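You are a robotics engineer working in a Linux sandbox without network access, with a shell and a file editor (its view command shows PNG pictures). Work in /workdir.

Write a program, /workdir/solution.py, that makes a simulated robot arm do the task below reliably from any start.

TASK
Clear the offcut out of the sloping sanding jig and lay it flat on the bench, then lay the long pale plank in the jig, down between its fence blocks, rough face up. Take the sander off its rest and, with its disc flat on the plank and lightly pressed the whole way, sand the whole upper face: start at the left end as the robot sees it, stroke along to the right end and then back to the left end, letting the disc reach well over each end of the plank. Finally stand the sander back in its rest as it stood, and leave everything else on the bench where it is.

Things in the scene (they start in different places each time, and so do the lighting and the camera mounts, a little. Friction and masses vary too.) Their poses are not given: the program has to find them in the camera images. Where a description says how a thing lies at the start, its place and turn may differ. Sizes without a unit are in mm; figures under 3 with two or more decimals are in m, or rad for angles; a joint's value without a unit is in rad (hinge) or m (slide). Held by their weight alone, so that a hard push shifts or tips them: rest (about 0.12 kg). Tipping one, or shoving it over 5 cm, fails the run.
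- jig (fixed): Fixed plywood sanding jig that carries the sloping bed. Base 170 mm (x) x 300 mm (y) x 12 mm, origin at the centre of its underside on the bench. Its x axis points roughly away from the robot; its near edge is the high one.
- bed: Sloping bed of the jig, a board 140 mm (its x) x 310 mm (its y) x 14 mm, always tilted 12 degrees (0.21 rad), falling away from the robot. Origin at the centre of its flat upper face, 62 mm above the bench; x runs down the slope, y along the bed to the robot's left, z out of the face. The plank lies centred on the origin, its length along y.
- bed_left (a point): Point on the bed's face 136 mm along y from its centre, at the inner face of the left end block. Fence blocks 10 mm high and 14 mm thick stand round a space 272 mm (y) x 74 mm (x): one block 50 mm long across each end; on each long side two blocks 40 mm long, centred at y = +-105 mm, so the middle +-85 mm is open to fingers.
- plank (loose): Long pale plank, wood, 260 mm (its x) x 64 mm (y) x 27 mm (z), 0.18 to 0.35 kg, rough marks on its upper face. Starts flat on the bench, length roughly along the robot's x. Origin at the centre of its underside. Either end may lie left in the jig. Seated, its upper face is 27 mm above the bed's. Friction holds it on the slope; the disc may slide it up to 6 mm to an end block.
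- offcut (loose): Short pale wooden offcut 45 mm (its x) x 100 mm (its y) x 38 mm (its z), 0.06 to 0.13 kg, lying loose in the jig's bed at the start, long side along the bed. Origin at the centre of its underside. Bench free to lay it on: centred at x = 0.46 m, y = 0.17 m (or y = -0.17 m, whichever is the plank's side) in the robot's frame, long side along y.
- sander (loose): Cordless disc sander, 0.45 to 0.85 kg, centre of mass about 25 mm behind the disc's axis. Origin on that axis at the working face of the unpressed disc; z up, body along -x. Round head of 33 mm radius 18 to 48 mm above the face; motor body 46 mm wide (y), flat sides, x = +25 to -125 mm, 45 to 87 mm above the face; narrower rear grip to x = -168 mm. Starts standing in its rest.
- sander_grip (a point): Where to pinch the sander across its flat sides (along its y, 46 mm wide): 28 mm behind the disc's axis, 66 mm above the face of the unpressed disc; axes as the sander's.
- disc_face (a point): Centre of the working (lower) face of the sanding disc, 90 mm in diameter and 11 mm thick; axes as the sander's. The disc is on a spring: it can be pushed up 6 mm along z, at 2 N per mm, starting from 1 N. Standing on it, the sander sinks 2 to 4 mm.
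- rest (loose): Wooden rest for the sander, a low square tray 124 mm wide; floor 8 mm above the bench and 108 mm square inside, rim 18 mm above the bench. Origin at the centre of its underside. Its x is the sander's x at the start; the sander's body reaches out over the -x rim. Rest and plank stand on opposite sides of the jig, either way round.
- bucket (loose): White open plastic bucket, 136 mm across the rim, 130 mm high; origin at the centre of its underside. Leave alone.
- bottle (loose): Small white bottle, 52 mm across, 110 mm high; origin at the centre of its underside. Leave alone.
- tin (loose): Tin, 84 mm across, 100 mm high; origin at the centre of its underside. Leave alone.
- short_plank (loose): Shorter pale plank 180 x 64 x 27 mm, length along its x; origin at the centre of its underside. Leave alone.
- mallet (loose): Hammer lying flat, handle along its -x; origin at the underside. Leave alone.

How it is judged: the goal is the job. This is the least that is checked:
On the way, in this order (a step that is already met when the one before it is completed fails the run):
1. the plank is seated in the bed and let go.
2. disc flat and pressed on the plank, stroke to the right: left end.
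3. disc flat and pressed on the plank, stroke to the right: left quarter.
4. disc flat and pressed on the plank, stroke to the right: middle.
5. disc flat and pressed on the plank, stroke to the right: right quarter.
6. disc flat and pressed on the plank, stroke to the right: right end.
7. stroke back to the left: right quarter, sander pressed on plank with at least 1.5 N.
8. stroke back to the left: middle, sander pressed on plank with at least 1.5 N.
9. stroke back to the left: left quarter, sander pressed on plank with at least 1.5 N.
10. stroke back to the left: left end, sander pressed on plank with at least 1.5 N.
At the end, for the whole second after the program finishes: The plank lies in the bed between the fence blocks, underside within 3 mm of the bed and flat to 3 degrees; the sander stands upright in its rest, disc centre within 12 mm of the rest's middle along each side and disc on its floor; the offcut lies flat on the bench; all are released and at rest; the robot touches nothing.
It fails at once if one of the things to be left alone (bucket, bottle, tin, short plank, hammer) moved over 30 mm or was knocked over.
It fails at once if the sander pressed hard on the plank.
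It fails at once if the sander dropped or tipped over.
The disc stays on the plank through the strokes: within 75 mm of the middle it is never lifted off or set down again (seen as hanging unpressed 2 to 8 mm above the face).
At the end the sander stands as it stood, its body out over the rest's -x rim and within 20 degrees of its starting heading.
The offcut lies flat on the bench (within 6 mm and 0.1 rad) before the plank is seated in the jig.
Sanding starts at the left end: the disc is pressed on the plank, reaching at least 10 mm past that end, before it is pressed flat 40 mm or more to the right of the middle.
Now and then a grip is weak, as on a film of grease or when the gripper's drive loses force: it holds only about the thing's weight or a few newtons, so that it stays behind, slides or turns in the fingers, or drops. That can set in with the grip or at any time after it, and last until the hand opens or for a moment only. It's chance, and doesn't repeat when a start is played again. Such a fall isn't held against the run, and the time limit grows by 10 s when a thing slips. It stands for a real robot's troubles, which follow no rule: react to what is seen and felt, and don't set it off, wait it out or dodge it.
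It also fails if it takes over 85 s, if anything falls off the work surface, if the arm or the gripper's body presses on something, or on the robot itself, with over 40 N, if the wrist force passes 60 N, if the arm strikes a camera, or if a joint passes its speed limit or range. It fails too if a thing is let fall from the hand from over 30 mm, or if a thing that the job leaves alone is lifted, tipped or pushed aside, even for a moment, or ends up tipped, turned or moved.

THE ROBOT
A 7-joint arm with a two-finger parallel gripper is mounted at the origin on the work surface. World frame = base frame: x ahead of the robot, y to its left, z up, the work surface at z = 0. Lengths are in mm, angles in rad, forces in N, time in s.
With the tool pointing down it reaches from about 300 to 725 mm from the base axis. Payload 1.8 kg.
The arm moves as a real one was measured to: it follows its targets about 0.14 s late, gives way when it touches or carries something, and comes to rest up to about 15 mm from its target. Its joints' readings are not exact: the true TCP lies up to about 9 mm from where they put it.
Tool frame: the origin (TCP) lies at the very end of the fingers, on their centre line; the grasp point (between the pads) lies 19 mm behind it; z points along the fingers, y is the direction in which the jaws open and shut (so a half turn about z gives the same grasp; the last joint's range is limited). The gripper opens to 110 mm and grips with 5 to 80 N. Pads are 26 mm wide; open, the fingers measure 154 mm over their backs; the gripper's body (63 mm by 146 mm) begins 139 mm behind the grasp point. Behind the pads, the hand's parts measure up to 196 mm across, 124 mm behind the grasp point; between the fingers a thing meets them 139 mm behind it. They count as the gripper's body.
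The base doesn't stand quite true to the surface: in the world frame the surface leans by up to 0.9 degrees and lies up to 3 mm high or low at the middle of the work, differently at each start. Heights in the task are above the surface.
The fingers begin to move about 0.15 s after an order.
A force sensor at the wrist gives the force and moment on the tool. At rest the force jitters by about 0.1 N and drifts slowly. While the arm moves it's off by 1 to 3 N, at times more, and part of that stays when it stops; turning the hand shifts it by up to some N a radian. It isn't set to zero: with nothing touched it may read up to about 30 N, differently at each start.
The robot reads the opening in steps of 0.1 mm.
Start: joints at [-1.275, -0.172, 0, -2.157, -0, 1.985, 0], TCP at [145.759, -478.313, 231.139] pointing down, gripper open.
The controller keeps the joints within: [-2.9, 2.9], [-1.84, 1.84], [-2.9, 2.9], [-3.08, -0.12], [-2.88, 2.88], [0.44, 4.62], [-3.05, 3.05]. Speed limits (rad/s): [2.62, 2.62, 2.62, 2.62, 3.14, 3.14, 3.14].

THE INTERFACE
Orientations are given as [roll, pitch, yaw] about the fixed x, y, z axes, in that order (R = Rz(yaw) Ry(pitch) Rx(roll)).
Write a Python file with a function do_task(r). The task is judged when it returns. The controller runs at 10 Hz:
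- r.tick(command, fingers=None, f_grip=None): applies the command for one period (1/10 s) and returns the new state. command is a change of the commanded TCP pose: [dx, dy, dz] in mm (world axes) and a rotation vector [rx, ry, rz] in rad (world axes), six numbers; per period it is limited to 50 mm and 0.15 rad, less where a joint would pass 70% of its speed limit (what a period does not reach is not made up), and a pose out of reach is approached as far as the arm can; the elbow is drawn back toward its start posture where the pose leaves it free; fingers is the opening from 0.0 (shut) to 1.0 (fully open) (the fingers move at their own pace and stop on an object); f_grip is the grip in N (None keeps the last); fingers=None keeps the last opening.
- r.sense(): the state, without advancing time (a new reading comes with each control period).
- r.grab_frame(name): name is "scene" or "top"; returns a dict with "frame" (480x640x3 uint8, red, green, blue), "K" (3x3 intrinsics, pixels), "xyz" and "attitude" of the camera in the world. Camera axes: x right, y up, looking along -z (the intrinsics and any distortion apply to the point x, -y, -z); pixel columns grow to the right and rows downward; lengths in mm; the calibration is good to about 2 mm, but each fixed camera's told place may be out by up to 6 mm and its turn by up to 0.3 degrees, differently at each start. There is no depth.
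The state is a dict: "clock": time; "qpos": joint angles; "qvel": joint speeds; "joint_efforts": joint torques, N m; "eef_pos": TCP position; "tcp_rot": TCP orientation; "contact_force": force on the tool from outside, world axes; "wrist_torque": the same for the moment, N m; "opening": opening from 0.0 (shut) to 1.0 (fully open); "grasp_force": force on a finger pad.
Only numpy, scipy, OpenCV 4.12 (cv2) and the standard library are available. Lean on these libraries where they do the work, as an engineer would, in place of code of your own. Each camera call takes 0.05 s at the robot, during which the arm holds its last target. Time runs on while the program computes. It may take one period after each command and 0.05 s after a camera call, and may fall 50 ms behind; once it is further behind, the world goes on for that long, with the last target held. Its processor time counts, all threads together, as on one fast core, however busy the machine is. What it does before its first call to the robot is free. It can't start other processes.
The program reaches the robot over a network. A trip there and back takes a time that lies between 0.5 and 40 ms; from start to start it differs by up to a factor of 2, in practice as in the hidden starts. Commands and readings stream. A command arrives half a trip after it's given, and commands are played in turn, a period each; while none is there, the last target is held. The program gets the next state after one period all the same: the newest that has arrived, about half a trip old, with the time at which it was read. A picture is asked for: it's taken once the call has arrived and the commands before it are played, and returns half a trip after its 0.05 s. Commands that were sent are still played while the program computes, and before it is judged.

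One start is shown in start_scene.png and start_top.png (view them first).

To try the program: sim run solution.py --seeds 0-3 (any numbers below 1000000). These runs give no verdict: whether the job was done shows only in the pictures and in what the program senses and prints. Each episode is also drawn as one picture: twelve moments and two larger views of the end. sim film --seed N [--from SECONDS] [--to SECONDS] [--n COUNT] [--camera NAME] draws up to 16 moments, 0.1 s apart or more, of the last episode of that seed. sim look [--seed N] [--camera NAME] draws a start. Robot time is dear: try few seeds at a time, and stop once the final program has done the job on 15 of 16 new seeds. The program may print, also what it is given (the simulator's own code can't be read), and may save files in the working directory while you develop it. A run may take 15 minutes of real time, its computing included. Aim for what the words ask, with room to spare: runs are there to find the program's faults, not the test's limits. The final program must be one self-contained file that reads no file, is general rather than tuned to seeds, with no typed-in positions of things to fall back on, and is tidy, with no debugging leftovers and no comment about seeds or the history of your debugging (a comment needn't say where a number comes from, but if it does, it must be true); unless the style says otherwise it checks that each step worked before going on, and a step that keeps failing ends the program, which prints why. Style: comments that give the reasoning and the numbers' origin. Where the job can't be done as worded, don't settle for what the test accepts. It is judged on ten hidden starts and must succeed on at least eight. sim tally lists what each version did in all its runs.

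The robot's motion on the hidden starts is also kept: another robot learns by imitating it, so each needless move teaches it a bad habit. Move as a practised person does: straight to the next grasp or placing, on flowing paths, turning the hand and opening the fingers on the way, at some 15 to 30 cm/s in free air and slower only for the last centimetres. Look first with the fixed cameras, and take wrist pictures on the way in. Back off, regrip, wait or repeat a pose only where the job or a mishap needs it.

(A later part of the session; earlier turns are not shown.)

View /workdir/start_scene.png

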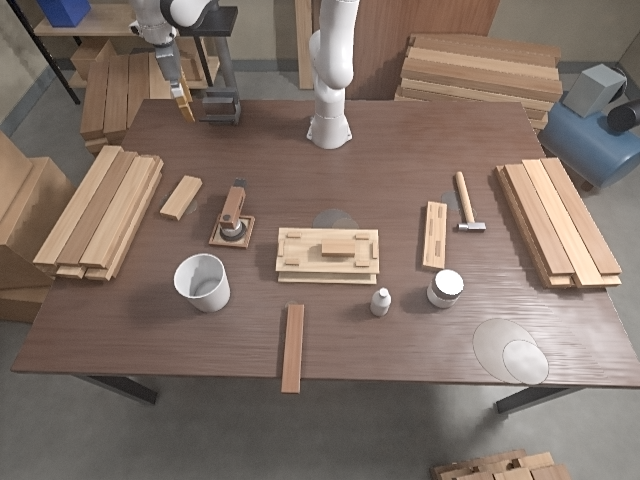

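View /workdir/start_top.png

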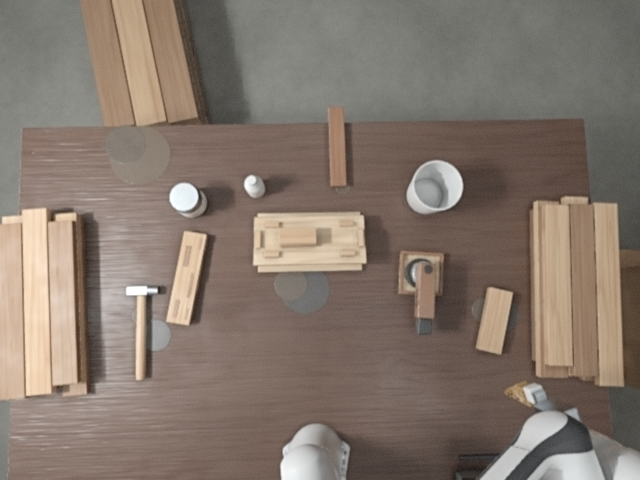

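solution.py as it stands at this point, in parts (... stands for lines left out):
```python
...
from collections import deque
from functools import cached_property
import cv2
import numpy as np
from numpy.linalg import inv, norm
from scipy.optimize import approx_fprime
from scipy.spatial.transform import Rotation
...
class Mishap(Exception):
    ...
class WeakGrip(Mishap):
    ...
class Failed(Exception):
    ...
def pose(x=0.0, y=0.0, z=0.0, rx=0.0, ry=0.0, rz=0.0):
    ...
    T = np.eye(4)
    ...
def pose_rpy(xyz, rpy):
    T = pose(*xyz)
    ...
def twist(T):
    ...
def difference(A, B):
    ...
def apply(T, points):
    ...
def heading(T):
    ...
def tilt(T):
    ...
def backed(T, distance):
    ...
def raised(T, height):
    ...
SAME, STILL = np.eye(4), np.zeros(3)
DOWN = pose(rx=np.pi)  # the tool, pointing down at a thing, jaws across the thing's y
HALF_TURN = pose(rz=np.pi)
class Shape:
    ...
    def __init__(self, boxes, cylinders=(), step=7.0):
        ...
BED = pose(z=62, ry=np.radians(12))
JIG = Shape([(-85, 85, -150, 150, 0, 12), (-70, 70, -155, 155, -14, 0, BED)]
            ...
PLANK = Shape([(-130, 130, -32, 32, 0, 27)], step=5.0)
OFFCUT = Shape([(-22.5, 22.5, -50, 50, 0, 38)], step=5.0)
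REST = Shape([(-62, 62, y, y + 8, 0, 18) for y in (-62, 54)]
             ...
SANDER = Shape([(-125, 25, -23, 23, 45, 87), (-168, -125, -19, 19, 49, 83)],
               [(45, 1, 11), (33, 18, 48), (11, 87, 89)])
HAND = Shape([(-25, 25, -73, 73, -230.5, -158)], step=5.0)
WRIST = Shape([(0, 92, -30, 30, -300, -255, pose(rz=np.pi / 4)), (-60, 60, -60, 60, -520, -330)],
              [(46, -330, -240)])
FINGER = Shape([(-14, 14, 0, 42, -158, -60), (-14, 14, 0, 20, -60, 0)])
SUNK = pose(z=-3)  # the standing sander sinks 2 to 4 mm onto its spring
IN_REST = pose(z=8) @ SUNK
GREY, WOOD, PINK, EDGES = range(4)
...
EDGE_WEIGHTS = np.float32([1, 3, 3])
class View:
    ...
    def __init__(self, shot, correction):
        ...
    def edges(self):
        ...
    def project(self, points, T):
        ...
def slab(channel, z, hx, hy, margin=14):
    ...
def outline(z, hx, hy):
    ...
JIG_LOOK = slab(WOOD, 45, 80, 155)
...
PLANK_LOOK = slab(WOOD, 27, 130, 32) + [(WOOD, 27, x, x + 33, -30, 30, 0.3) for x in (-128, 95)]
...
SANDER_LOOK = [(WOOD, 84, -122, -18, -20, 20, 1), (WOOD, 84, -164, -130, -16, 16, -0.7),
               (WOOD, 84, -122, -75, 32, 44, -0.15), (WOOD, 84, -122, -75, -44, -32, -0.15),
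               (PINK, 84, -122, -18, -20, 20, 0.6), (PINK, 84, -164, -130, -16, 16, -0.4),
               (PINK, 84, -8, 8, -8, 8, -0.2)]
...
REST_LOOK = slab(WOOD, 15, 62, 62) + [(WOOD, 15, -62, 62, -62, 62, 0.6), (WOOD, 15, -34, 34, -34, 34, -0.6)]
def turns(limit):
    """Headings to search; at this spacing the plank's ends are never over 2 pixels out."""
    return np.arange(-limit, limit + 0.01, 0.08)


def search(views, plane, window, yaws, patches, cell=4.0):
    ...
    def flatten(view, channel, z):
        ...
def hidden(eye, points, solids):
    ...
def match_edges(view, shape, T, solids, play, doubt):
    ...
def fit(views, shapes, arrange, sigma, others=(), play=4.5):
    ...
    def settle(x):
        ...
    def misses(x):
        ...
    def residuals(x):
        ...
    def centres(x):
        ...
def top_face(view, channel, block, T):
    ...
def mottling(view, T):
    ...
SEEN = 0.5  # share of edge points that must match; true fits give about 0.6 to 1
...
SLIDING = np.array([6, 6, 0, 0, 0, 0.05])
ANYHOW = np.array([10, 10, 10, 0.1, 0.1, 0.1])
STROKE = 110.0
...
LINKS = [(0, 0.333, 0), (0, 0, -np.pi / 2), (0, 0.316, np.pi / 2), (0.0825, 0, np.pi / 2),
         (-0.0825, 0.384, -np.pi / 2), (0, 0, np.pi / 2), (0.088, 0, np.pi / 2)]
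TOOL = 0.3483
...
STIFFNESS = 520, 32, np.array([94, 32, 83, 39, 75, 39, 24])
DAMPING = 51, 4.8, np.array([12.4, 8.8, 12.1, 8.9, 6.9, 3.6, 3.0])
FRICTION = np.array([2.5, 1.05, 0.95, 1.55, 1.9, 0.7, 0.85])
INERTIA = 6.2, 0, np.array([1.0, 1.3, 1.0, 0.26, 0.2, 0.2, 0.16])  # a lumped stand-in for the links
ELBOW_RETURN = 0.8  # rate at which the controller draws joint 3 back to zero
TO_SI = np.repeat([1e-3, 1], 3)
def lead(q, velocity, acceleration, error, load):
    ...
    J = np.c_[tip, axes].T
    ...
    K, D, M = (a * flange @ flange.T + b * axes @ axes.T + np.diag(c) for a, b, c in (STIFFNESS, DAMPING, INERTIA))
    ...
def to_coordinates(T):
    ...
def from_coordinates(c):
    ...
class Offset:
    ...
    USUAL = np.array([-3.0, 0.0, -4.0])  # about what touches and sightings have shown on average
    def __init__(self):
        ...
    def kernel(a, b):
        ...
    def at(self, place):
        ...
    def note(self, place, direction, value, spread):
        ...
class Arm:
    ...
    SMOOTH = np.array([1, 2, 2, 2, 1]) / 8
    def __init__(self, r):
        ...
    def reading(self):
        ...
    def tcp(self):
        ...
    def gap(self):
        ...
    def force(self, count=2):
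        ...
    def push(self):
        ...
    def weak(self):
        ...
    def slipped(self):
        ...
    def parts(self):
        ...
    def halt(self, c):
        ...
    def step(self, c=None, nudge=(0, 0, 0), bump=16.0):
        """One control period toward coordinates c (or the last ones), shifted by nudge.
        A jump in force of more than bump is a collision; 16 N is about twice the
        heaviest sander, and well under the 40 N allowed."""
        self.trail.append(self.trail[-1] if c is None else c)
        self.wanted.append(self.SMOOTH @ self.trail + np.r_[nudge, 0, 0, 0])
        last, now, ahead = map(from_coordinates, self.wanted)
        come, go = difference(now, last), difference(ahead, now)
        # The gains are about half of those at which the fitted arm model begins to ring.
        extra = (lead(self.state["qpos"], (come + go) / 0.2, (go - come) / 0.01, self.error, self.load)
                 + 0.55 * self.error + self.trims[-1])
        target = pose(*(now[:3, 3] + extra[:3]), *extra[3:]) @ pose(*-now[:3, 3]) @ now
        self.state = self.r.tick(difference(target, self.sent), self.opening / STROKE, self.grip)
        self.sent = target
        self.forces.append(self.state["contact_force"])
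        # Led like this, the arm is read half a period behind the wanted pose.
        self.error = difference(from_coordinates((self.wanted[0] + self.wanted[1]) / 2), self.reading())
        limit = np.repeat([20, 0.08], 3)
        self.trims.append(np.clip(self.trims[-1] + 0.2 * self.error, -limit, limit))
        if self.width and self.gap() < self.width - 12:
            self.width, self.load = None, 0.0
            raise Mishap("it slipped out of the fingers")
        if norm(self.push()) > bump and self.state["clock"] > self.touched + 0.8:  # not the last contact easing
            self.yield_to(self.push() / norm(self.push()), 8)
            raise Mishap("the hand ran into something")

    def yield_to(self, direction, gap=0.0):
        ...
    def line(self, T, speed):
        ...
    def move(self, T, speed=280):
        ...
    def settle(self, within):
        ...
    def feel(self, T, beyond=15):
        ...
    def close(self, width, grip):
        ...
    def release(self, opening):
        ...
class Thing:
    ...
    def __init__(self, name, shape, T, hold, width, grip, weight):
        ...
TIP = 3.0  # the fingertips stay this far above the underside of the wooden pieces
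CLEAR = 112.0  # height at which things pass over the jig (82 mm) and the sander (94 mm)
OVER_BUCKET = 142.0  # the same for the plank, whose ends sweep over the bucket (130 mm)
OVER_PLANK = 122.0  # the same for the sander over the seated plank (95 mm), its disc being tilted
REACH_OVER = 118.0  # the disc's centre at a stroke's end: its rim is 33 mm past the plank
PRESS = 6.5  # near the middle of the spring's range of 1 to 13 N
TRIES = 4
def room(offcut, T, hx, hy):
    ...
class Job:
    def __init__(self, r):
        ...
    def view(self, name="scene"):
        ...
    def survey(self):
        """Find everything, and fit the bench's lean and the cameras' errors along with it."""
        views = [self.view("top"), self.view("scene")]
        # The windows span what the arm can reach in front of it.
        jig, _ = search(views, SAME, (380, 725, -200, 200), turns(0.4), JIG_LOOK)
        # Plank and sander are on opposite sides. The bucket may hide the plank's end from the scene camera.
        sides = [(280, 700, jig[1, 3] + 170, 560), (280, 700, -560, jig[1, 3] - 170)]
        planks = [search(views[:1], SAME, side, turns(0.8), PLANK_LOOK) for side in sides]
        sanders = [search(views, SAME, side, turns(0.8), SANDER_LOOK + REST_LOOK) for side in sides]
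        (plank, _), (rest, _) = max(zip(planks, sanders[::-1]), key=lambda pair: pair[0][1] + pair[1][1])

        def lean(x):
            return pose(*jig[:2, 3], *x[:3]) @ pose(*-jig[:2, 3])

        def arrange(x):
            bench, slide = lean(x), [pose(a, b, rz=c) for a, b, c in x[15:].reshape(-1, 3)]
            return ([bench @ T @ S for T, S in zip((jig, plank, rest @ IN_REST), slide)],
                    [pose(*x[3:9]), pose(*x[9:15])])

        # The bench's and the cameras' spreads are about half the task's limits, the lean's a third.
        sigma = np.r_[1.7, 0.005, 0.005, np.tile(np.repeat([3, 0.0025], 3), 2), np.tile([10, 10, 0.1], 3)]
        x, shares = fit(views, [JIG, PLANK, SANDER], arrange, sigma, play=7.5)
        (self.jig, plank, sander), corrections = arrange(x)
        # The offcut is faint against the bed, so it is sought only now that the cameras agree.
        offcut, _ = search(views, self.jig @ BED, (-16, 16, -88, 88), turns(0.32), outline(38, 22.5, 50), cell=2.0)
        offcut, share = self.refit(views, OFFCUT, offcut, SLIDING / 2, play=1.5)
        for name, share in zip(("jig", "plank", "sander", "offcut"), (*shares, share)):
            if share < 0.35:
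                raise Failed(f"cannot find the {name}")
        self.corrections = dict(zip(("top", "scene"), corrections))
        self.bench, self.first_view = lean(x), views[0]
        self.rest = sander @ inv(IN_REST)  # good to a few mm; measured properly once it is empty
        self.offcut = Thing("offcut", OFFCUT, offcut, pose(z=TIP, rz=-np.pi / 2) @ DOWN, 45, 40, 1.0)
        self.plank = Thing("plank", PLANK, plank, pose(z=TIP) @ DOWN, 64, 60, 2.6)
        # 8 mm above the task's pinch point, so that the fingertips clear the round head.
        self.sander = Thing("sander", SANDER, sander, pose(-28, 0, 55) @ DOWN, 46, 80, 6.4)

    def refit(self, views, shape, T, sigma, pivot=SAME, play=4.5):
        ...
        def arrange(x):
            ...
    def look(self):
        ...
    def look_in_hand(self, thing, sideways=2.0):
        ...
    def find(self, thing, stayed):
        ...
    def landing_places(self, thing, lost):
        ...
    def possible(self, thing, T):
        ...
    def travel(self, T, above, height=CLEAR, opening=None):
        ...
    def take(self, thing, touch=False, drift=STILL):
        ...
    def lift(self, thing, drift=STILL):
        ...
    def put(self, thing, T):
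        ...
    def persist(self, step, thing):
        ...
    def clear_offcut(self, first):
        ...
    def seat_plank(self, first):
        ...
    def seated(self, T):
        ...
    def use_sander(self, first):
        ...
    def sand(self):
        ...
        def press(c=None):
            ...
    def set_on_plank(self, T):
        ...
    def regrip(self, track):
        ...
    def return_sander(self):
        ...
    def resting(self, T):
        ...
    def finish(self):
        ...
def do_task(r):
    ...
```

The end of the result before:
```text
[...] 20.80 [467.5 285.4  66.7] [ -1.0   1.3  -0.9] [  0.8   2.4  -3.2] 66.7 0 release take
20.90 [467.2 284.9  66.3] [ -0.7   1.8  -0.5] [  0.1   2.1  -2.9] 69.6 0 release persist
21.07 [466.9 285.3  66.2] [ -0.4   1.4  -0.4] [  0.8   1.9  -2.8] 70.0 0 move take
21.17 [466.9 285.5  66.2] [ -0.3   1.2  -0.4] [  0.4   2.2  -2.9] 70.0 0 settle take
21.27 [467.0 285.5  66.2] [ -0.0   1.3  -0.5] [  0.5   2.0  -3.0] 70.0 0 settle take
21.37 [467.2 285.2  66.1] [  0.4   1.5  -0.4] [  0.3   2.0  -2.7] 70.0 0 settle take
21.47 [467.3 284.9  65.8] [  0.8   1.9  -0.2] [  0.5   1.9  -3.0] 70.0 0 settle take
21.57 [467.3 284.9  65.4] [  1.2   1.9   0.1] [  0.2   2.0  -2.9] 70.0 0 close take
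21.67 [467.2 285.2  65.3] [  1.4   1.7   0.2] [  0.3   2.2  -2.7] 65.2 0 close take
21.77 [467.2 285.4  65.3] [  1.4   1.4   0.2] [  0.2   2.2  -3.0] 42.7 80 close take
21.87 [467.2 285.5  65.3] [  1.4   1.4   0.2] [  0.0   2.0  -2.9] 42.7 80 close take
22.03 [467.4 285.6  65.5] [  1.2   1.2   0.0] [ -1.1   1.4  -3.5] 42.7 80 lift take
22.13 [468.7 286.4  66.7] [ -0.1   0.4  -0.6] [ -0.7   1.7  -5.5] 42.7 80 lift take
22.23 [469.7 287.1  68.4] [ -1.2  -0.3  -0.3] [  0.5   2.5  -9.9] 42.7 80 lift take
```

```bash
cd /workdir && cat dev/hv.py; ls dev; cat > dev/sp.py <<'E'
import sys; sys.path.insert(0,'dev')
from hv import *
rows=[]
for key in ('446648','448825'):
    j,log,fr=load(key);row=[]
    for k in (7,8,9):
        s=fr[k][2];j.arm.state=s;v=View(fr[k][1],j.corrections['scene']);T=j.arm.tcp()
        g=T@inv(j.sander.best_hold);pads=j.sander.best_hold@pose(z=-15)
        for ry in (-.06,-.03,0,.03,.06):
            A,q=j.refit([v],SANDER,g@pose(-28,0,70,ry=ry)@pose(28,0,-70),[6,4,4,0,0,.02],pads);print(key,k,ry,round(q,2),(A-g)[:3,3].round(1))
        A,q=j.refit([v],SANDER,g,[6,4,4,.004,.1,.02],pads);print('free',twist(inv(g)@A)*[1,1,1,57,57,57],q)
        row.append(overlay(v,fr[k][1]['frame'],[(SANDER,A)],apply(A,[-50,0,50]),sz=(560,560),z=6))
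    rows.append(np.hstack(row))
cv2.imwrite('pics/z.png',np.vstack(rows))
E
python dev/sp.py
```

View /workdir/pics/z.png

```text
import sys,pickle; sys.path.insert(0,'dev'); sys.path.insert(0,'.')
from t1 import overlay
from solution import *
np.set_printoptions(precision=2,suppress=True,linewidth=200)
def load(key):
    log,fr=pickle.load(open('data/run%s.pk'%key,'rb'))
    class R:
        i=0
        def sense(s): return fr[0][2]
        def grab_frame(s,n): s.i+=1; return fr[s.i-1][1]
    return Job(R()),log,fr
if __name__=='__main__':
  rows=[]
  for key in sys.argv[1:]:
    j,log,fr=load(key);ims=[]
    for n,f,s in fr[2:10]:
        T=pose_rpy(s['eef_pos'],s['tcp_rot']);v=View(f,j.corrections['scene']);T=pose(z=-4)@T
        x,q=fit([v],[HAND],lambda x:([pose(*x)@T],[SAME]),np.array([6,6]),[(WRIST,T)]);print(s['eef_pos'].round(),x,q)
        ims.append(overlay(v,f['frame'],[(HAND,pose(*x)@T)],apply(T,[0,0,-170]),sz=(420,400),z=5))
    rows+=[np.hstack(ims[:4]),np.hstack(ims[4:])]
  cv2.imwrite('pics/z.png',np.vstack(rows))
a_vision.py
an.py
b_task.py
bk.py
ctl.py
ctl2.py
fd.py
flt.py
grab.py
hv.py
idn.py
idn2.py
idn3.py
idn4.py
kin.py
lg.py
mont.py
oc.py
p1.py
pf.py
probe.py
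sv.py
t1.py
t2.py
t3.py
t4.py
t5.py
t6.py
t7.py
try.py
v10.py
wrap.py
446648 7 -0.06 0.72 [ 2.1 -4.8 -0.2]
446648 7 -0.03 0.68 [ 0.2 -4.3 -0.7]
446648 7 0 0.67 [-1.  -3.8 -1.4]
446648 7 0.03 0.75 [-1.2 -3.1 -3.5]
446648 7 0.06 0.71 [-3.1 -2.6 -4. ]
free [ 0.14 -4.08 -1.02 -0.04 -0.91 -0.01] 0.6524390243902439
446648 8 -0.06 0.61 [ 0.7 -2.6  1.7]
446648 8 -0.03 0.71 [ 0.1 -2.4  0.5]
446648 8 0 0.76 [-1.  -2.3 -0.3]
446648 8 0.03 0.8 [-2.1 -2.3 -1.4]
446648 8 0.06 0.79 [-3.2 -2.3 -2.4]
free [-3.6  -2.68 -3.32 -0.    5.47  0.06] 0.810126582278481
446648 9 -0.06 0.71 [ 2.5 -4.7  1.2]
446648 9 -0.03 0.72 [ 0.5 -4.4  0.2]
446648 9 0 0.74 [ 0.3 -3.8 -1.8]
446648 9 0.03 0.74 [-1.6 -3.5 -2.7]
446648 9 0.06 0.72 [-3.5 -3.2 -3. ]
free [-3.73 -3.42 -3.21 -0.01  3.8   0.13] 0.725609756097561
448825 7 -0.06 0.76 [-0.5 -1.8  0.7]
448825 7 -0.03 0.75 [-1.6 -1.7 -0.6]
448825 7 0 0.79 [-3.  -1.7 -1.7]
448825 7 0.03 0.75 [-3.8 -1.5 -2.9]
448825 7 0.06 0.77 [-5.2 -1.3 -3.4]
free [-4.03 -0.2  -2.21  0.01  0.89  0.03] 0.7415730337078652
448825 8 -0.06 0.72 [ 0.3 -0.9  0.8]
448825 8 -0.03 0.76 [-0.8 -1.3 -0.1]
448825 8 0 0.76 [-2.5 -1.4 -0.6]
448825 8 0.03 0.75 [-4.3 -1.1 -1.4]
448825 8 0.06 0.76 [-4.8 -1.2 -2.2]
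free [-4.15 -0.79 -2.58  0.    2.18 -0.09] 0.7430555555555556
448825 9 -0.06 0.7 [ 1.5 -2.9  0.3]
448825 9 -0.03 0.71 [ 0.2 -2.6 -1.3]
448825 9 0 0.72 [-1.4 -2.3 -2.6]
448825 9 0.03 0.69 [-3.  -2.1 -3.4]
448825 9 0.06 0.7 [-4.6 -2.  -3.7]
free [-2.63 -1.51 -2.98 -0.    0.8  -0.09] 0.7135135135135136
```

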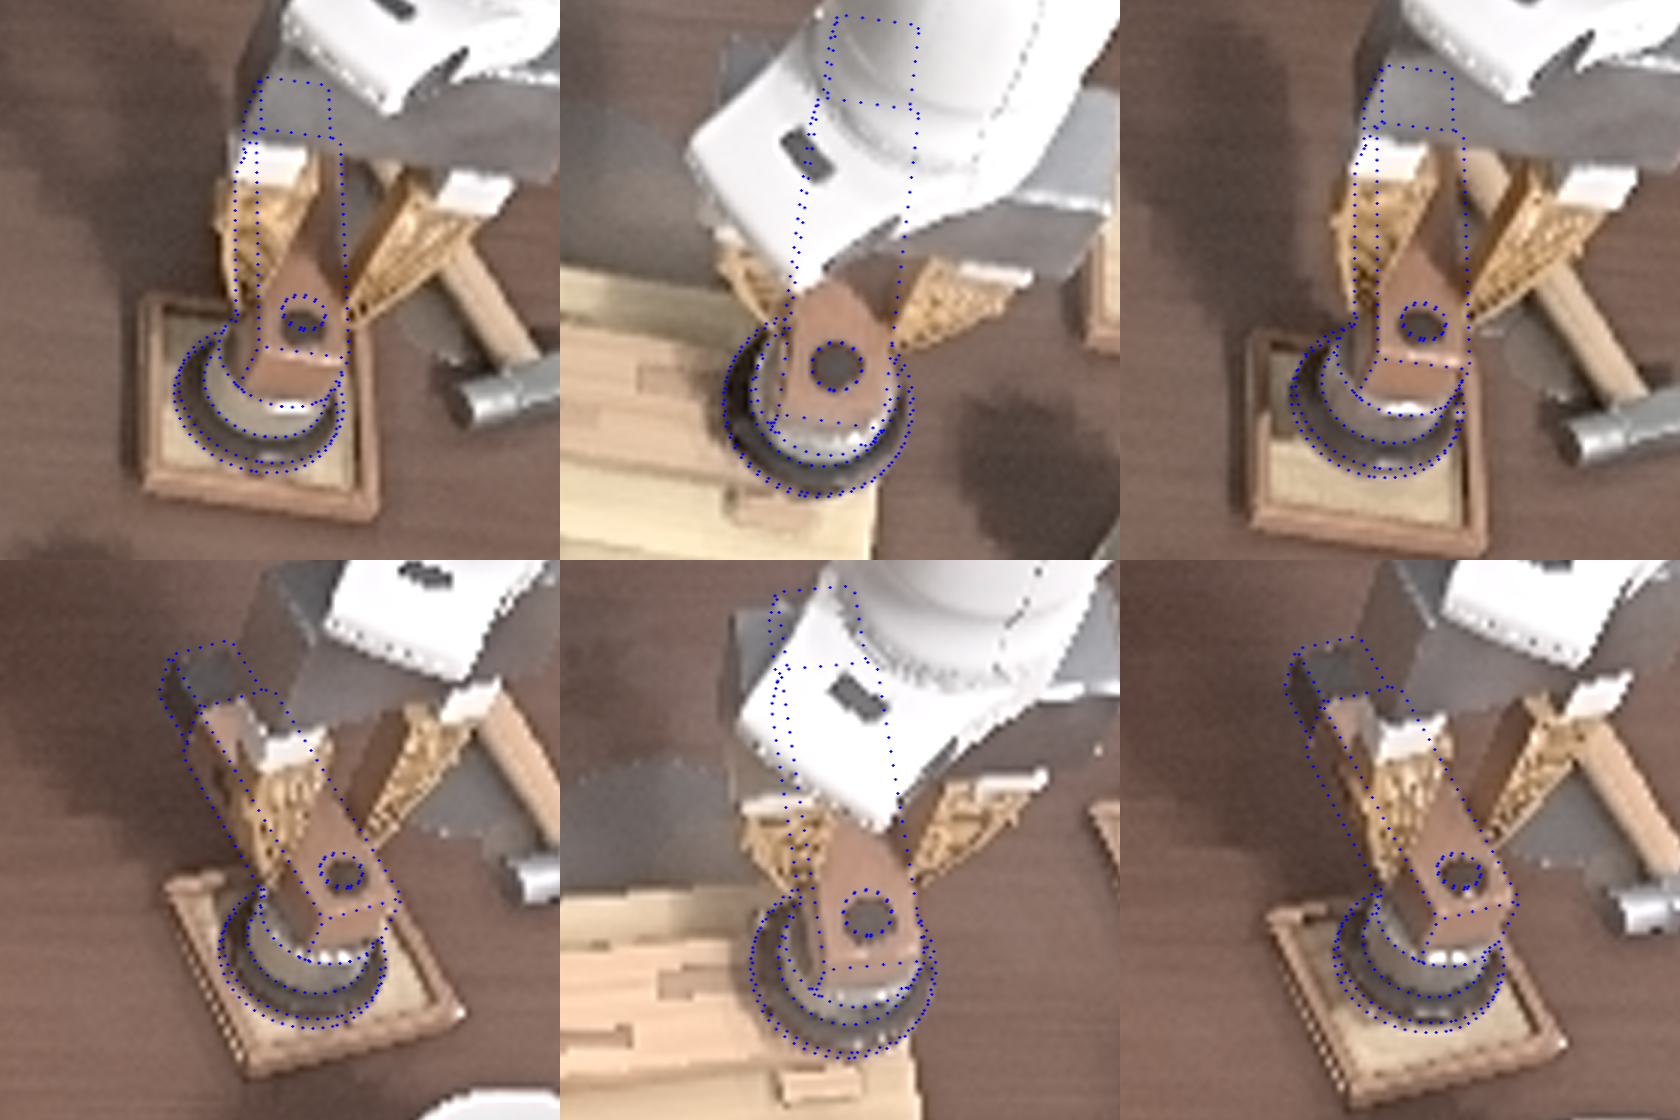

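```bash
cd /workdir && python - <<'E'
s=open('solution.py').read()
def rep(a,b):
    global s
    assert s.count(a)==1,a
    s=s.replace(a,b)
rep("TRIES = 4\n","TRIES = 6  # weak grips may come several in a row, and a fresh grip costs under 2 s\n")
rep("        # The gains are about half of those at which the fitted arm model begins to ring.\n","        # The arm answers more than a period late, so the feedback gains stay well under 1.\n")
rep("the plank's ends are never over 2 pixels out","the plank's ends are at most about 2 pixels out")
rep("""sigma, play=7.5)""","""sigma, play=7.5)  # the jig's guess can be 7 pixels out""")
rep("""        def lean(x):""","""        # Unknowns: the bench's height and lean (3), each camera's error (6), each thing's slide (3).
        def lean(x):""")
open('solution.py','w').write(s)
E
awk 'length>120' solution.py; python -m pyflakes solution.py 2>/dev/null; sed -n '/^    def survey/,/^    def refit/p;/^    def take/,/^    def put/p;/^    def seat_plank/,/^    def seated/p' solution.py
```

```text
    def survey(self):
        """Find everything, and fit the bench's lean and the cameras' errors along with it."""
        views = [self.view("top"), self.view("scene")]
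        # The windows span what the arm can reach in front of it.
        jig, _ = search(views, SAME, (380, 725, -200, 200), turns(0.4), JIG_LOOK)
        # Plank and sander are on opposite sides. The bucket may hide the plank's end from the scene camera.
        sides = [(280, 700, jig[1, 3] + 170, 560), (280, 700, -560, jig[1, 3] - 170)]
        planks = [search(views[:1], SAME, side, turns(0.8), PLANK_LOOK) for side in sides]
        sanders = [search(views, SAME, side, turns(0.8), SANDER_LOOK + REST_LOOK) for side in sides]
        (plank, _), (rest, _) = max(zip(planks, sanders[::-1]), key=lambda pair: pair[0][1] + pair[1][1])

        # Unknowns: the bench's height and lean (3), each camera's error (6), each thing's slide (3).
        def lean(x):
            return pose(*jig[:2, 3], *x[:3]) @ pose(*-jig[:2, 3])

        def arrange(x):
            bench, slide = lean(x), [pose(a, b, rz=c) for a, b, c in x[15:].reshape(-1, 3)]
            return ([bench @ T @ S for T, S in zip((jig, plank, rest @ IN_REST), slide)],
                    [pose(*x[3:9]), pose(*x[9:15])])

        # The bench's and the cameras' spreads are about half the task's limits, the lean's a third.
        sigma = np.r_[1.7, 0.005, 0.005, np.tile(np.repeat([3, 0.0025], 3), 2), np.tile([10, 10, 0.1], 3)]
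        x, shares = fit(views, [JIG, PLANK, SANDER], arrange, sigma, play=7.5)  # the jig's guess can be 7 pixels out
        (self.jig, plank, sander), corrections = arrange(x)
        # The offcut is faint against the bed, so it is sought only now that the cameras agree.
        offcut, _ = search(views, self.jig @ BED, (-16, 16, -88, 88), turns(0.32), outline(38, 22.5, 50), cell=2.0)
        offcut, share = self.refit(views, OFFCUT, offcut, SLIDING / 2, play=1.5)
        for name, share in zip(("jig", "plank", "sander", "offcut"), (*shares, share)):
            if share < 0.35:
                raise Failed(f"cannot find the {name}")
        self.corrections = dict(zip(("top", "scene"), corrections))
        self.bench, self.first_view = lean(x), views[0]
        self.rest = sander @ inv(IN_REST)  # good to a few mm; measured properly once it is empty
        self.offcut = Thing("offcut", OFFCUT, offcut, pose(z=TIP, rz=-np.pi / 2) @ DOWN, 45, 40, 1.0)
        self.plank = Thing("plank", PLANK, plank, pose(z=TIP) @ DOWN, 64, 60, 2.6)
        # 8 mm above the task's pinch point, so that the fingertips clear the round head.
        self.sander = Thing("sander", SANDER, sander, pose(-28, 0, 55) @ DOWN, 46, 80, 6.4)

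    def refit(self, views, shape, T, sigma, pivot=SAME, play=4.5):
    def take(self, thing, touch=False, drift=STILL):
        """Grip the thing and lift it just clear (see lift). With touch, the fingertips first
        feel for the surface that it lies on, as the readings may be 9 mm out in height.
        Returns the picture taken as it was gripped."""
        arm = self.arm
        # The wooden pieces look the same after a half turn; the hand then stays well inside its range.
        if thing is not self.sander:
            thing.T = min(thing.T, thing.T @ HALF_TURN,
                          key=lambda T: abs(heading(T @ thing.best_hold) - heading(arm.tcp()) / 4))
        grasp = thing.T @ thing.best_hold
        self.travel(grasp, 14, max(CLEAR, grasp[2, 3] + 60), thing.opening)
        if touch:
            early = arm.feel(backed(grasp, -TIP))
            if early is None or early > 16:
                raise Mishap("the fingertips did not find the surface under it")
            place, up = arm.state["eef_pos"], thing.T[:3, 2]
            arm.offset.note(place, up, up @ arm.offset.at(place) - early, 0.6)
            arm.move(grasp)
            arm.step()
        else:
            arm.move(grasp, 50)
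            arm.settle(3)
        if thing is self.sander:
            thing.unloaded = arm.force()[2]
        arm.close(thing.width, thing.grip)
        view = self.look()
        # Closing has centred the thing between the jaws and squared it to them.
        slid = twist(inv(grasp) @ arm.tcp())
        thing.hold = thing.best_hold @ pose(x=slid[0], z=slid[2], ry=slid[4])
        thing.T = arm.tcp() @ inv(thing.hold)
        if not self.lift(thing, drift):
            arm.release(thing.opening)
            raise WeakGrip("the grip is weak")
        return view

    def lift(self, thing, drift=STILL):
        """Lift by 50 mm, shifting by drift on the way. If the grip proves weak,
        lower again at once and return False."""
        arm = self.arm
        start = arm.tcp()
        arm.load = thing.weight
        for c in arm.line(pose(*drift) @ backed(start, 50), 100 if thing.unloaded is None else 80):
            arm.step(c)
            risen = (arm.tcp() - start)[2, 3]
            # Once off its spring, even the lightest sander (4.4 N) must show half its weight.
            left_behind = thing.unloaded is not None and risen > 10 and arm.force()[2] > thing.unloaded - 2.2
            if arm.weak() or arm.slipped() or left_behind:
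                arm.halt(arm.wanted[1])
                if risen > 2:
                    arm.feel(pose(*drift * risen / 50) @ start, beyond=1)
                return False
        return True

    def put(self, thing, T):
    def seat_plank(self, first):
        arm, plank = self.arm, self.plank
        if self.seated(plank.T):  # it dropped into place
            return
        # The bucket widens upward and may stand right at the plank's far end (its rim was
        # seen to overhang by 10 mm), so the plank draws back along itself from the outset.
        on_bench, along = plank.T[2, 3] < 15, plank.T[:3, 0]
        back = -30 * along[0] * along * on_bench
        view = self.take(plank, touch=first, drift=back)
        height = OVER_BUCKET + TIP
        if on_bench:
            plank.T = pose(*back) @ plank.T
            arm.move(raised(plank.T @ plank.hold, height), 220)
            # It will be guided in by the scene camera alone, so take the empty jig as that sees it.
            jig, share = self.refit([view], JIG, self.jig, SLIDING, play=0)
            if share > SEEN:
                self.jig = jig
        # Turn the far end inward, away from the bucket or tin beyond it; or, if a
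        # mishap has left the plank well turned already, the short way.
        bed = self.jig @ BED
        turn = heading(plank.T) - heading(bed)
        seat = bed @ pose(rz=np.pi / 2 * np.sign(turn if abs(turn) > 0.9 else bed[1, 3] - plank.T[1, 3]))
        gripped = plank.hold
        for sideways in (2.0, 0.4):  # a second try trusts the jaws' centring more than the picture
            plank.hold = gripped
            self.travel(seat @ plank.hold, 24, height)
            arm.move(backed(seat @ plank.hold, 20), 60)
            arm.settle(4)
            self.look_in_hand(plank, sideways)
            arm.move(backed(seat @ plank.hold, 15), 50)
            early = arm.feel(seat @ plank.hold)
            if early is not None and early < 5:  # a fence block would stop it 10 mm early
                break
        else:
            raise Mishap("it does not go down between the fence blocks")
        arm.release(plank.opening)
        plank.T, share = self.refit([self.look()], PLANK, seat, SLIDING / 2)
        if share < SEEN or not self.seated(plank.T):
            raise Mishap("it is not seated")

    def seated(self, T):
```

```bash
cd /workdir && sim run solution.py --seeds 200-203; sim tally | tail -1
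```

```text
seed 200: ran (39.93 s, 0.13 s of it while the program computed)
  peaks (forces smoothed over 0.04 s; joint_speed as a share of its limit): {'wrist_N': 9.79, 'joint_speed': 0.49}
  printed:
    done
seed 201: ran (37.0 s, 0.17 s of it while the program computed)
  peaks (forces smoothed over 0.04 s; joint_speed as a share of its limit): {'wrist_N': 8.36, 'joint_speed': 0.49}
  printed:
    done
seed 202: ran (37.5 s, 0.15 s of it while the program computed)
  peaks (forces smoothed over 0.04 s; joint_speed as a share of its limit): {'wrist_N': 7.57, 'joint_speed': 0.49}
  printed:
    done
seed 203: ran (38.27 s, 0.13 s of it while the program computed)
  peaks (forces smoothed over 0.04 s; joint_speed as a share of its limit): {'wrist_N': 9.65, 'joint_speed': 0.49}
  printed:
    done
seed 200 drawn, picture: /workdir/pics/film_87_200.png
seed 201 drawn, picture: /workdir/pics/film_87_201.png
seed 202 drawn, picture: /workdir/pics/film_87_202.png
seed 203 drawn, picture: /workdir/pics/film_87_203.png
4 run
version 12, solution.py as it stands: 4 runs, on seeds 200-203; peak wrist force 10 N, highest fall 0 mm, largest shift of a thing to be left alone 0 mm
```

View /workdir/pics/film_87_200.png

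```bash
cd /workdir && sim run solution.py --seeds 204-209; sim tally | tail -1
```

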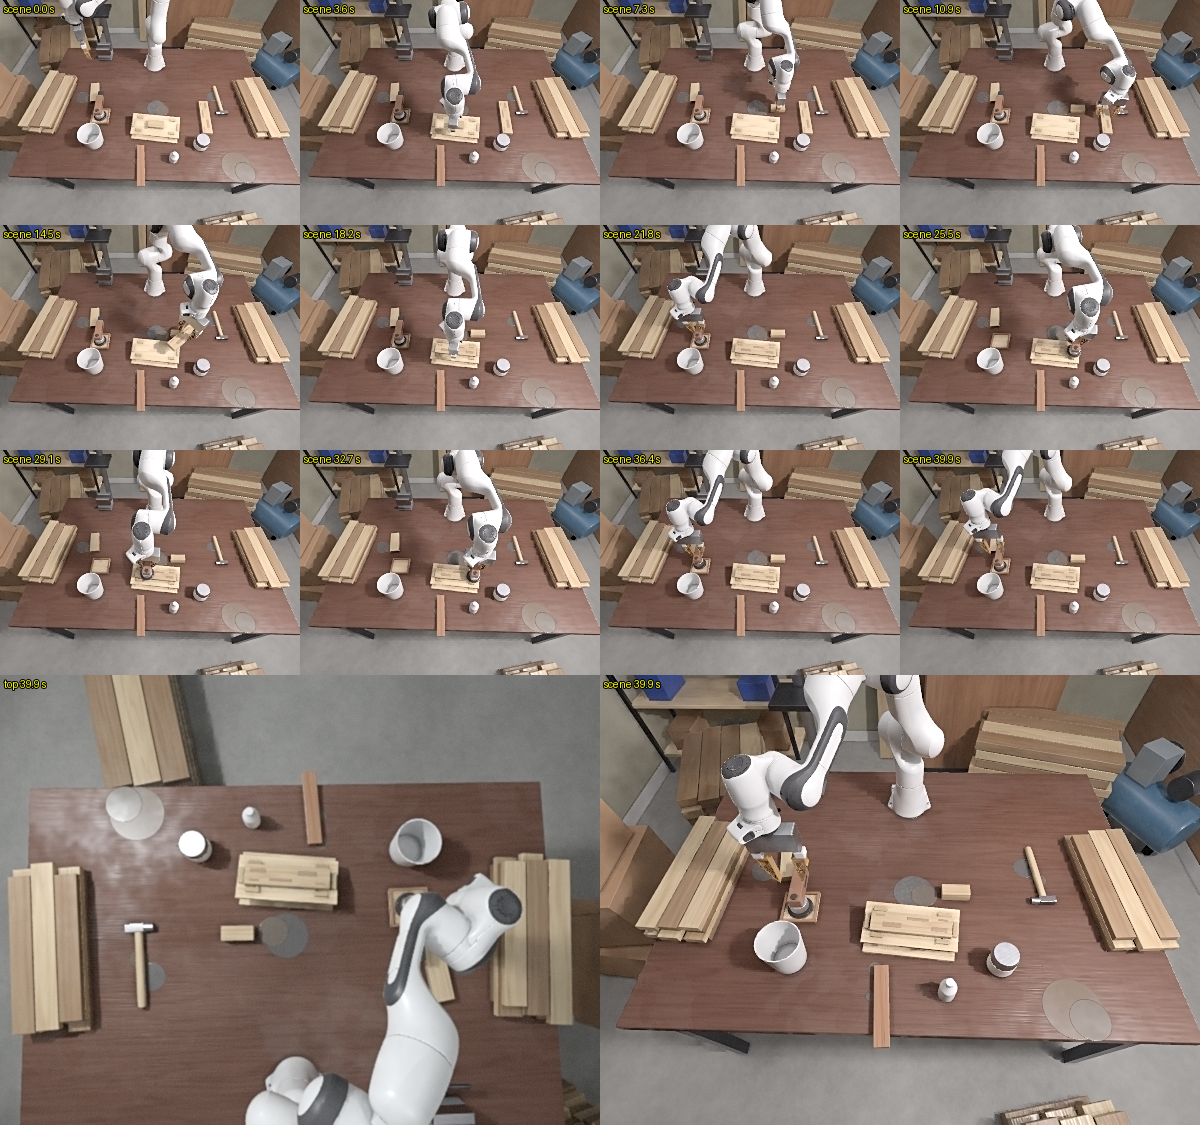

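```text
seed 204: ran (37.94 s, 0.17 s of it while the program computed)
  peaks (forces smoothed over 0.04 s; joint_speed as a share of its limit): {'wrist_N': 8.5, 'joint_speed': 0.5}
  printed:
    done
seed 205: ran (37.9 s, 0.12 s of it while the program computed)
  peaks (forces smoothed over 0.04 s; joint_speed as a share of its limit): {'wrist_N': 8.39, 'joint_speed': 0.52}
  printed:
    20.9 s, sander: the grip is weak
    done
seed 206: ran (37.52 s, 0.08 s of it while the program computed)
  peaks (forces smoothed over 0.04 s; joint_speed as a share of its limit): {'wrist_N': 8.44, 'joint_speed': 0.47}
  printed:
    done
seed 207: ran (38.07 s, 0.15 s of it while the program computed)
  peaks (forces smoothed over 0.04 s; joint_speed as a share of its limit): {'wrist_N': 9.67, 'joint_speed': 0.48}
  printed:
    done
seed 208: ran (40.22 s, 0.13 s of it while the program computed)
  peaks (forces smoothed over 0.04 s; joint_speed as a share of its limit): {'wrist_N': 9.48, 'joint_speed': 0.51}
  printed:
    done
seed 209: ran (36.57 s, 0.12 s of it while the program computed)
  peaks (forces smoothed over 0.04 s; joint_speed as a share of its limit): {'wrist_N': 8.77, 'joint_speed': 0.46}
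  printed:
    done
seed 204 drawn, picture: /workdir/pics/film_93_204.png
seed 205 drawn, picture: /workdir/pics/film_93_205.png
seed 206 drawn, picture: /workdir/pics/film_93_206.png
seed 207 drawn, picture: /workdir/pics/film_93_207.png
seed 208 drawn, picture: /workdir/pics/film_93_208.png
seed 209 drawn, picture: /workdir/pics/film_93_209.png
6 run
version 12, solution.py as it stands: 10 runs, on seeds 200-209; peak wrist force 10 N, highest fall 0 mm, largest shift of a thing to be left alone 0 mm
```

```bash
cd /workdir && sim run solution.py --seeds 210-215 | grep -v drawn; sim tally | tail -1; python - <<'E'
import cv2,glob,numpy as np
ims=[]
for s in range(200,216):
    im=cv2.imread(sorted(glob.glob('pics/film_*_%d.png'%s))[-1])[675+150:675+330,600+120:600+480]
    im=cv2.resize(im,None,fx=1.4,fy=1.4,interpolation=cv2.INTER_CUBIC);cv2.putText(im,str(s),(4,18),0,.6,(0,255,255),2);ims.append(im)
cv2.imwrite('pics/z.png',np.vstack([np.hstack(ims[i:i+4]) for i in range(0,16,4)]))
E
```

View /workdir/pics/z.png

```text
seed 210: ran (38.29 s, 0.15 s of it while the program computed)
  peaks (forces smoothed over 0.04 s; joint_speed as a share of its limit): {'wrist_N': 7.61, 'joint_speed': 0.48}
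  printed:
    done
seed 211: ran (40.86 s, 0.16 s of it while the program computed)
  peaks (forces smoothed over 0.04 s; joint_speed as a share of its limit): {'wrist_N': 8.49, 'joint_speed': 0.54}
  printed:
    5.2 s, offcut: the grip is weak
    done
seed 212: ran (36.98 s, 0.15 s of it while the program computed)
  peaks (forces smoothed over 0.04 s; joint_speed as a share of its limit): {'wrist_N': 8.16, 'joint_speed': 0.47}
  printed:
    done
seed 213: ran (39.29 s, 0.16 s of it while the program computed)
  peaks (forces smoothed over 0.04 s; joint_speed as a share of its limit): {'wrist_N': 8.0, 'joint_speed': 0.61}
  printed:
    done
seed 214: ran (39.63 s, 0.17 s of it while the program computed)
  peaks (forces smoothed over 0.04 s; joint_speed as a share of its limit): {'wrist_N': 8.3, 'joint_speed': 0.5}
  printed:
    done
seed 215: ran (39.03 s, 0.19 s of it while the program computed)
  peaks (forces smoothed over 0.04 s; joint_speed as a share of its limit): {'wrist_N': 8.8, 'joint_speed': 0.53}
  printed:
    12.2 s, plank: the grip is weak
    done
6 run
version 12, solution.py as it stands: 16 runs, on seeds 200-215; peak wrist force 10 N, highest fall 0 mm, largest shift of a thing to be left alone 0 mm
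```

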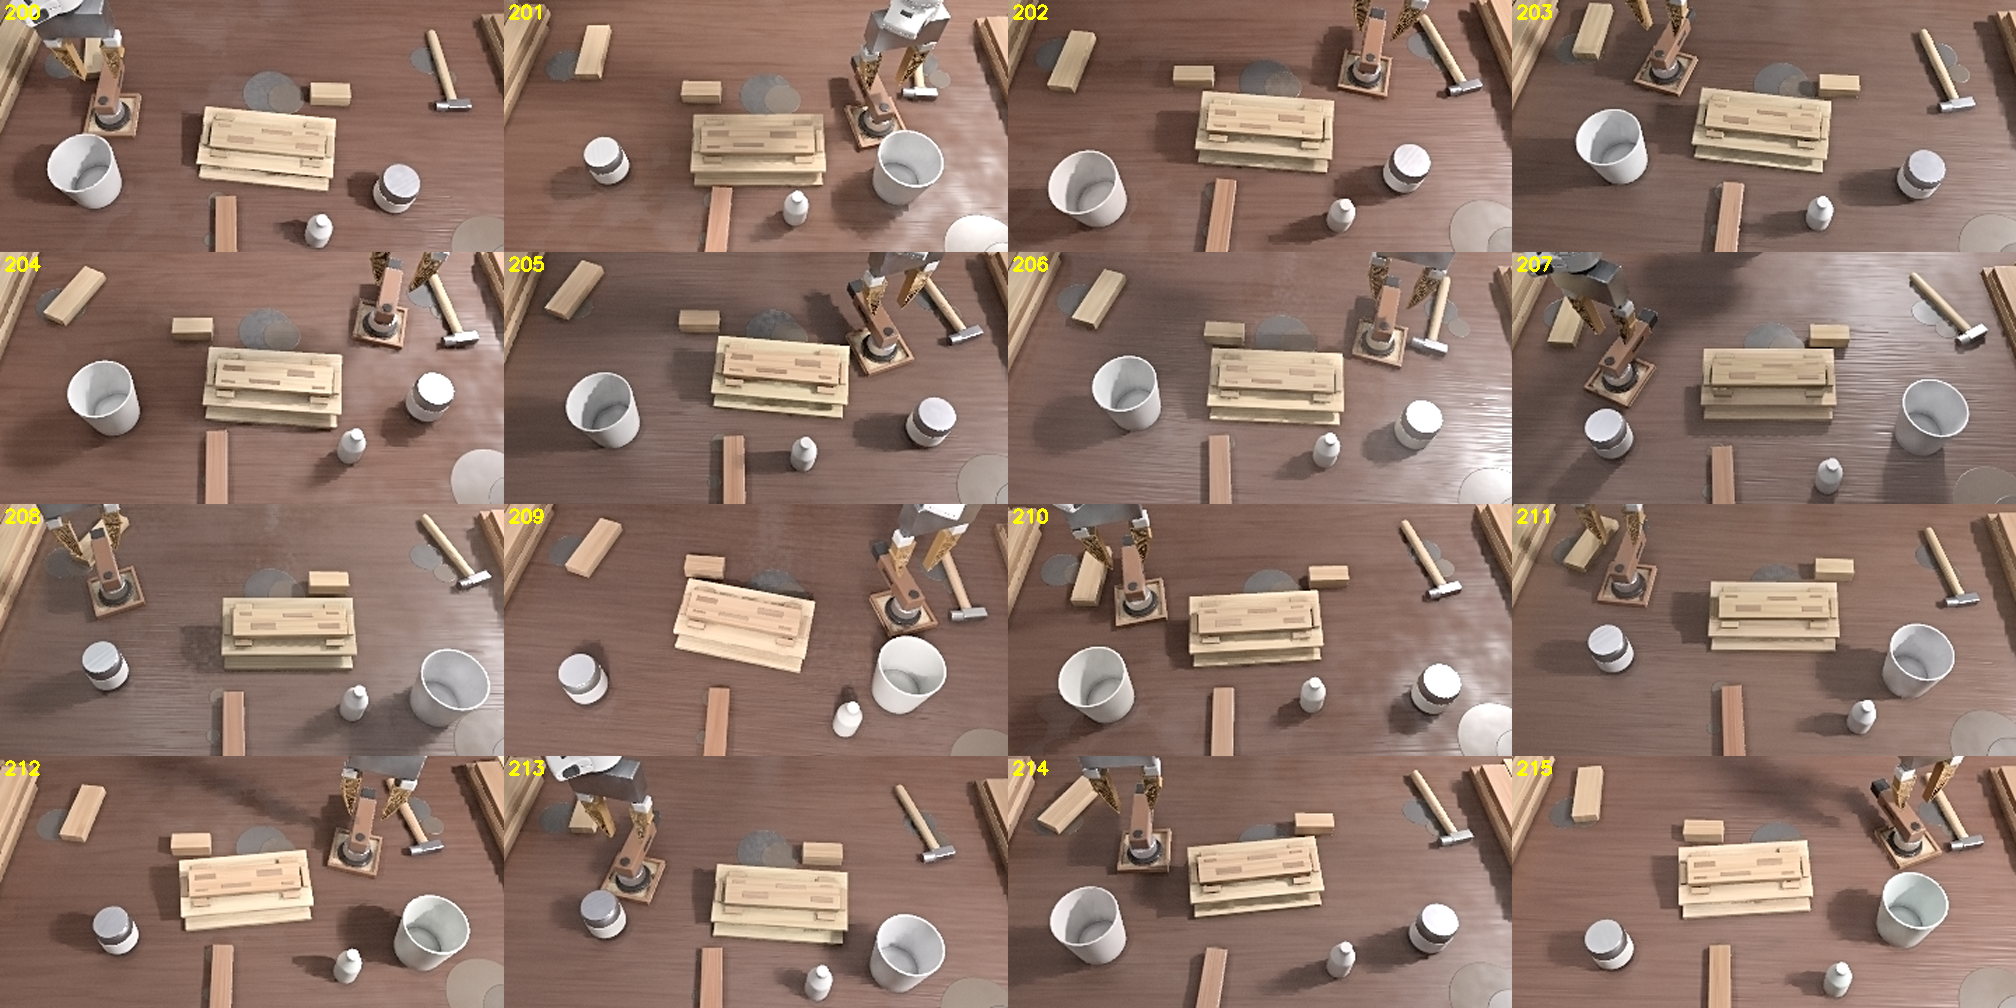

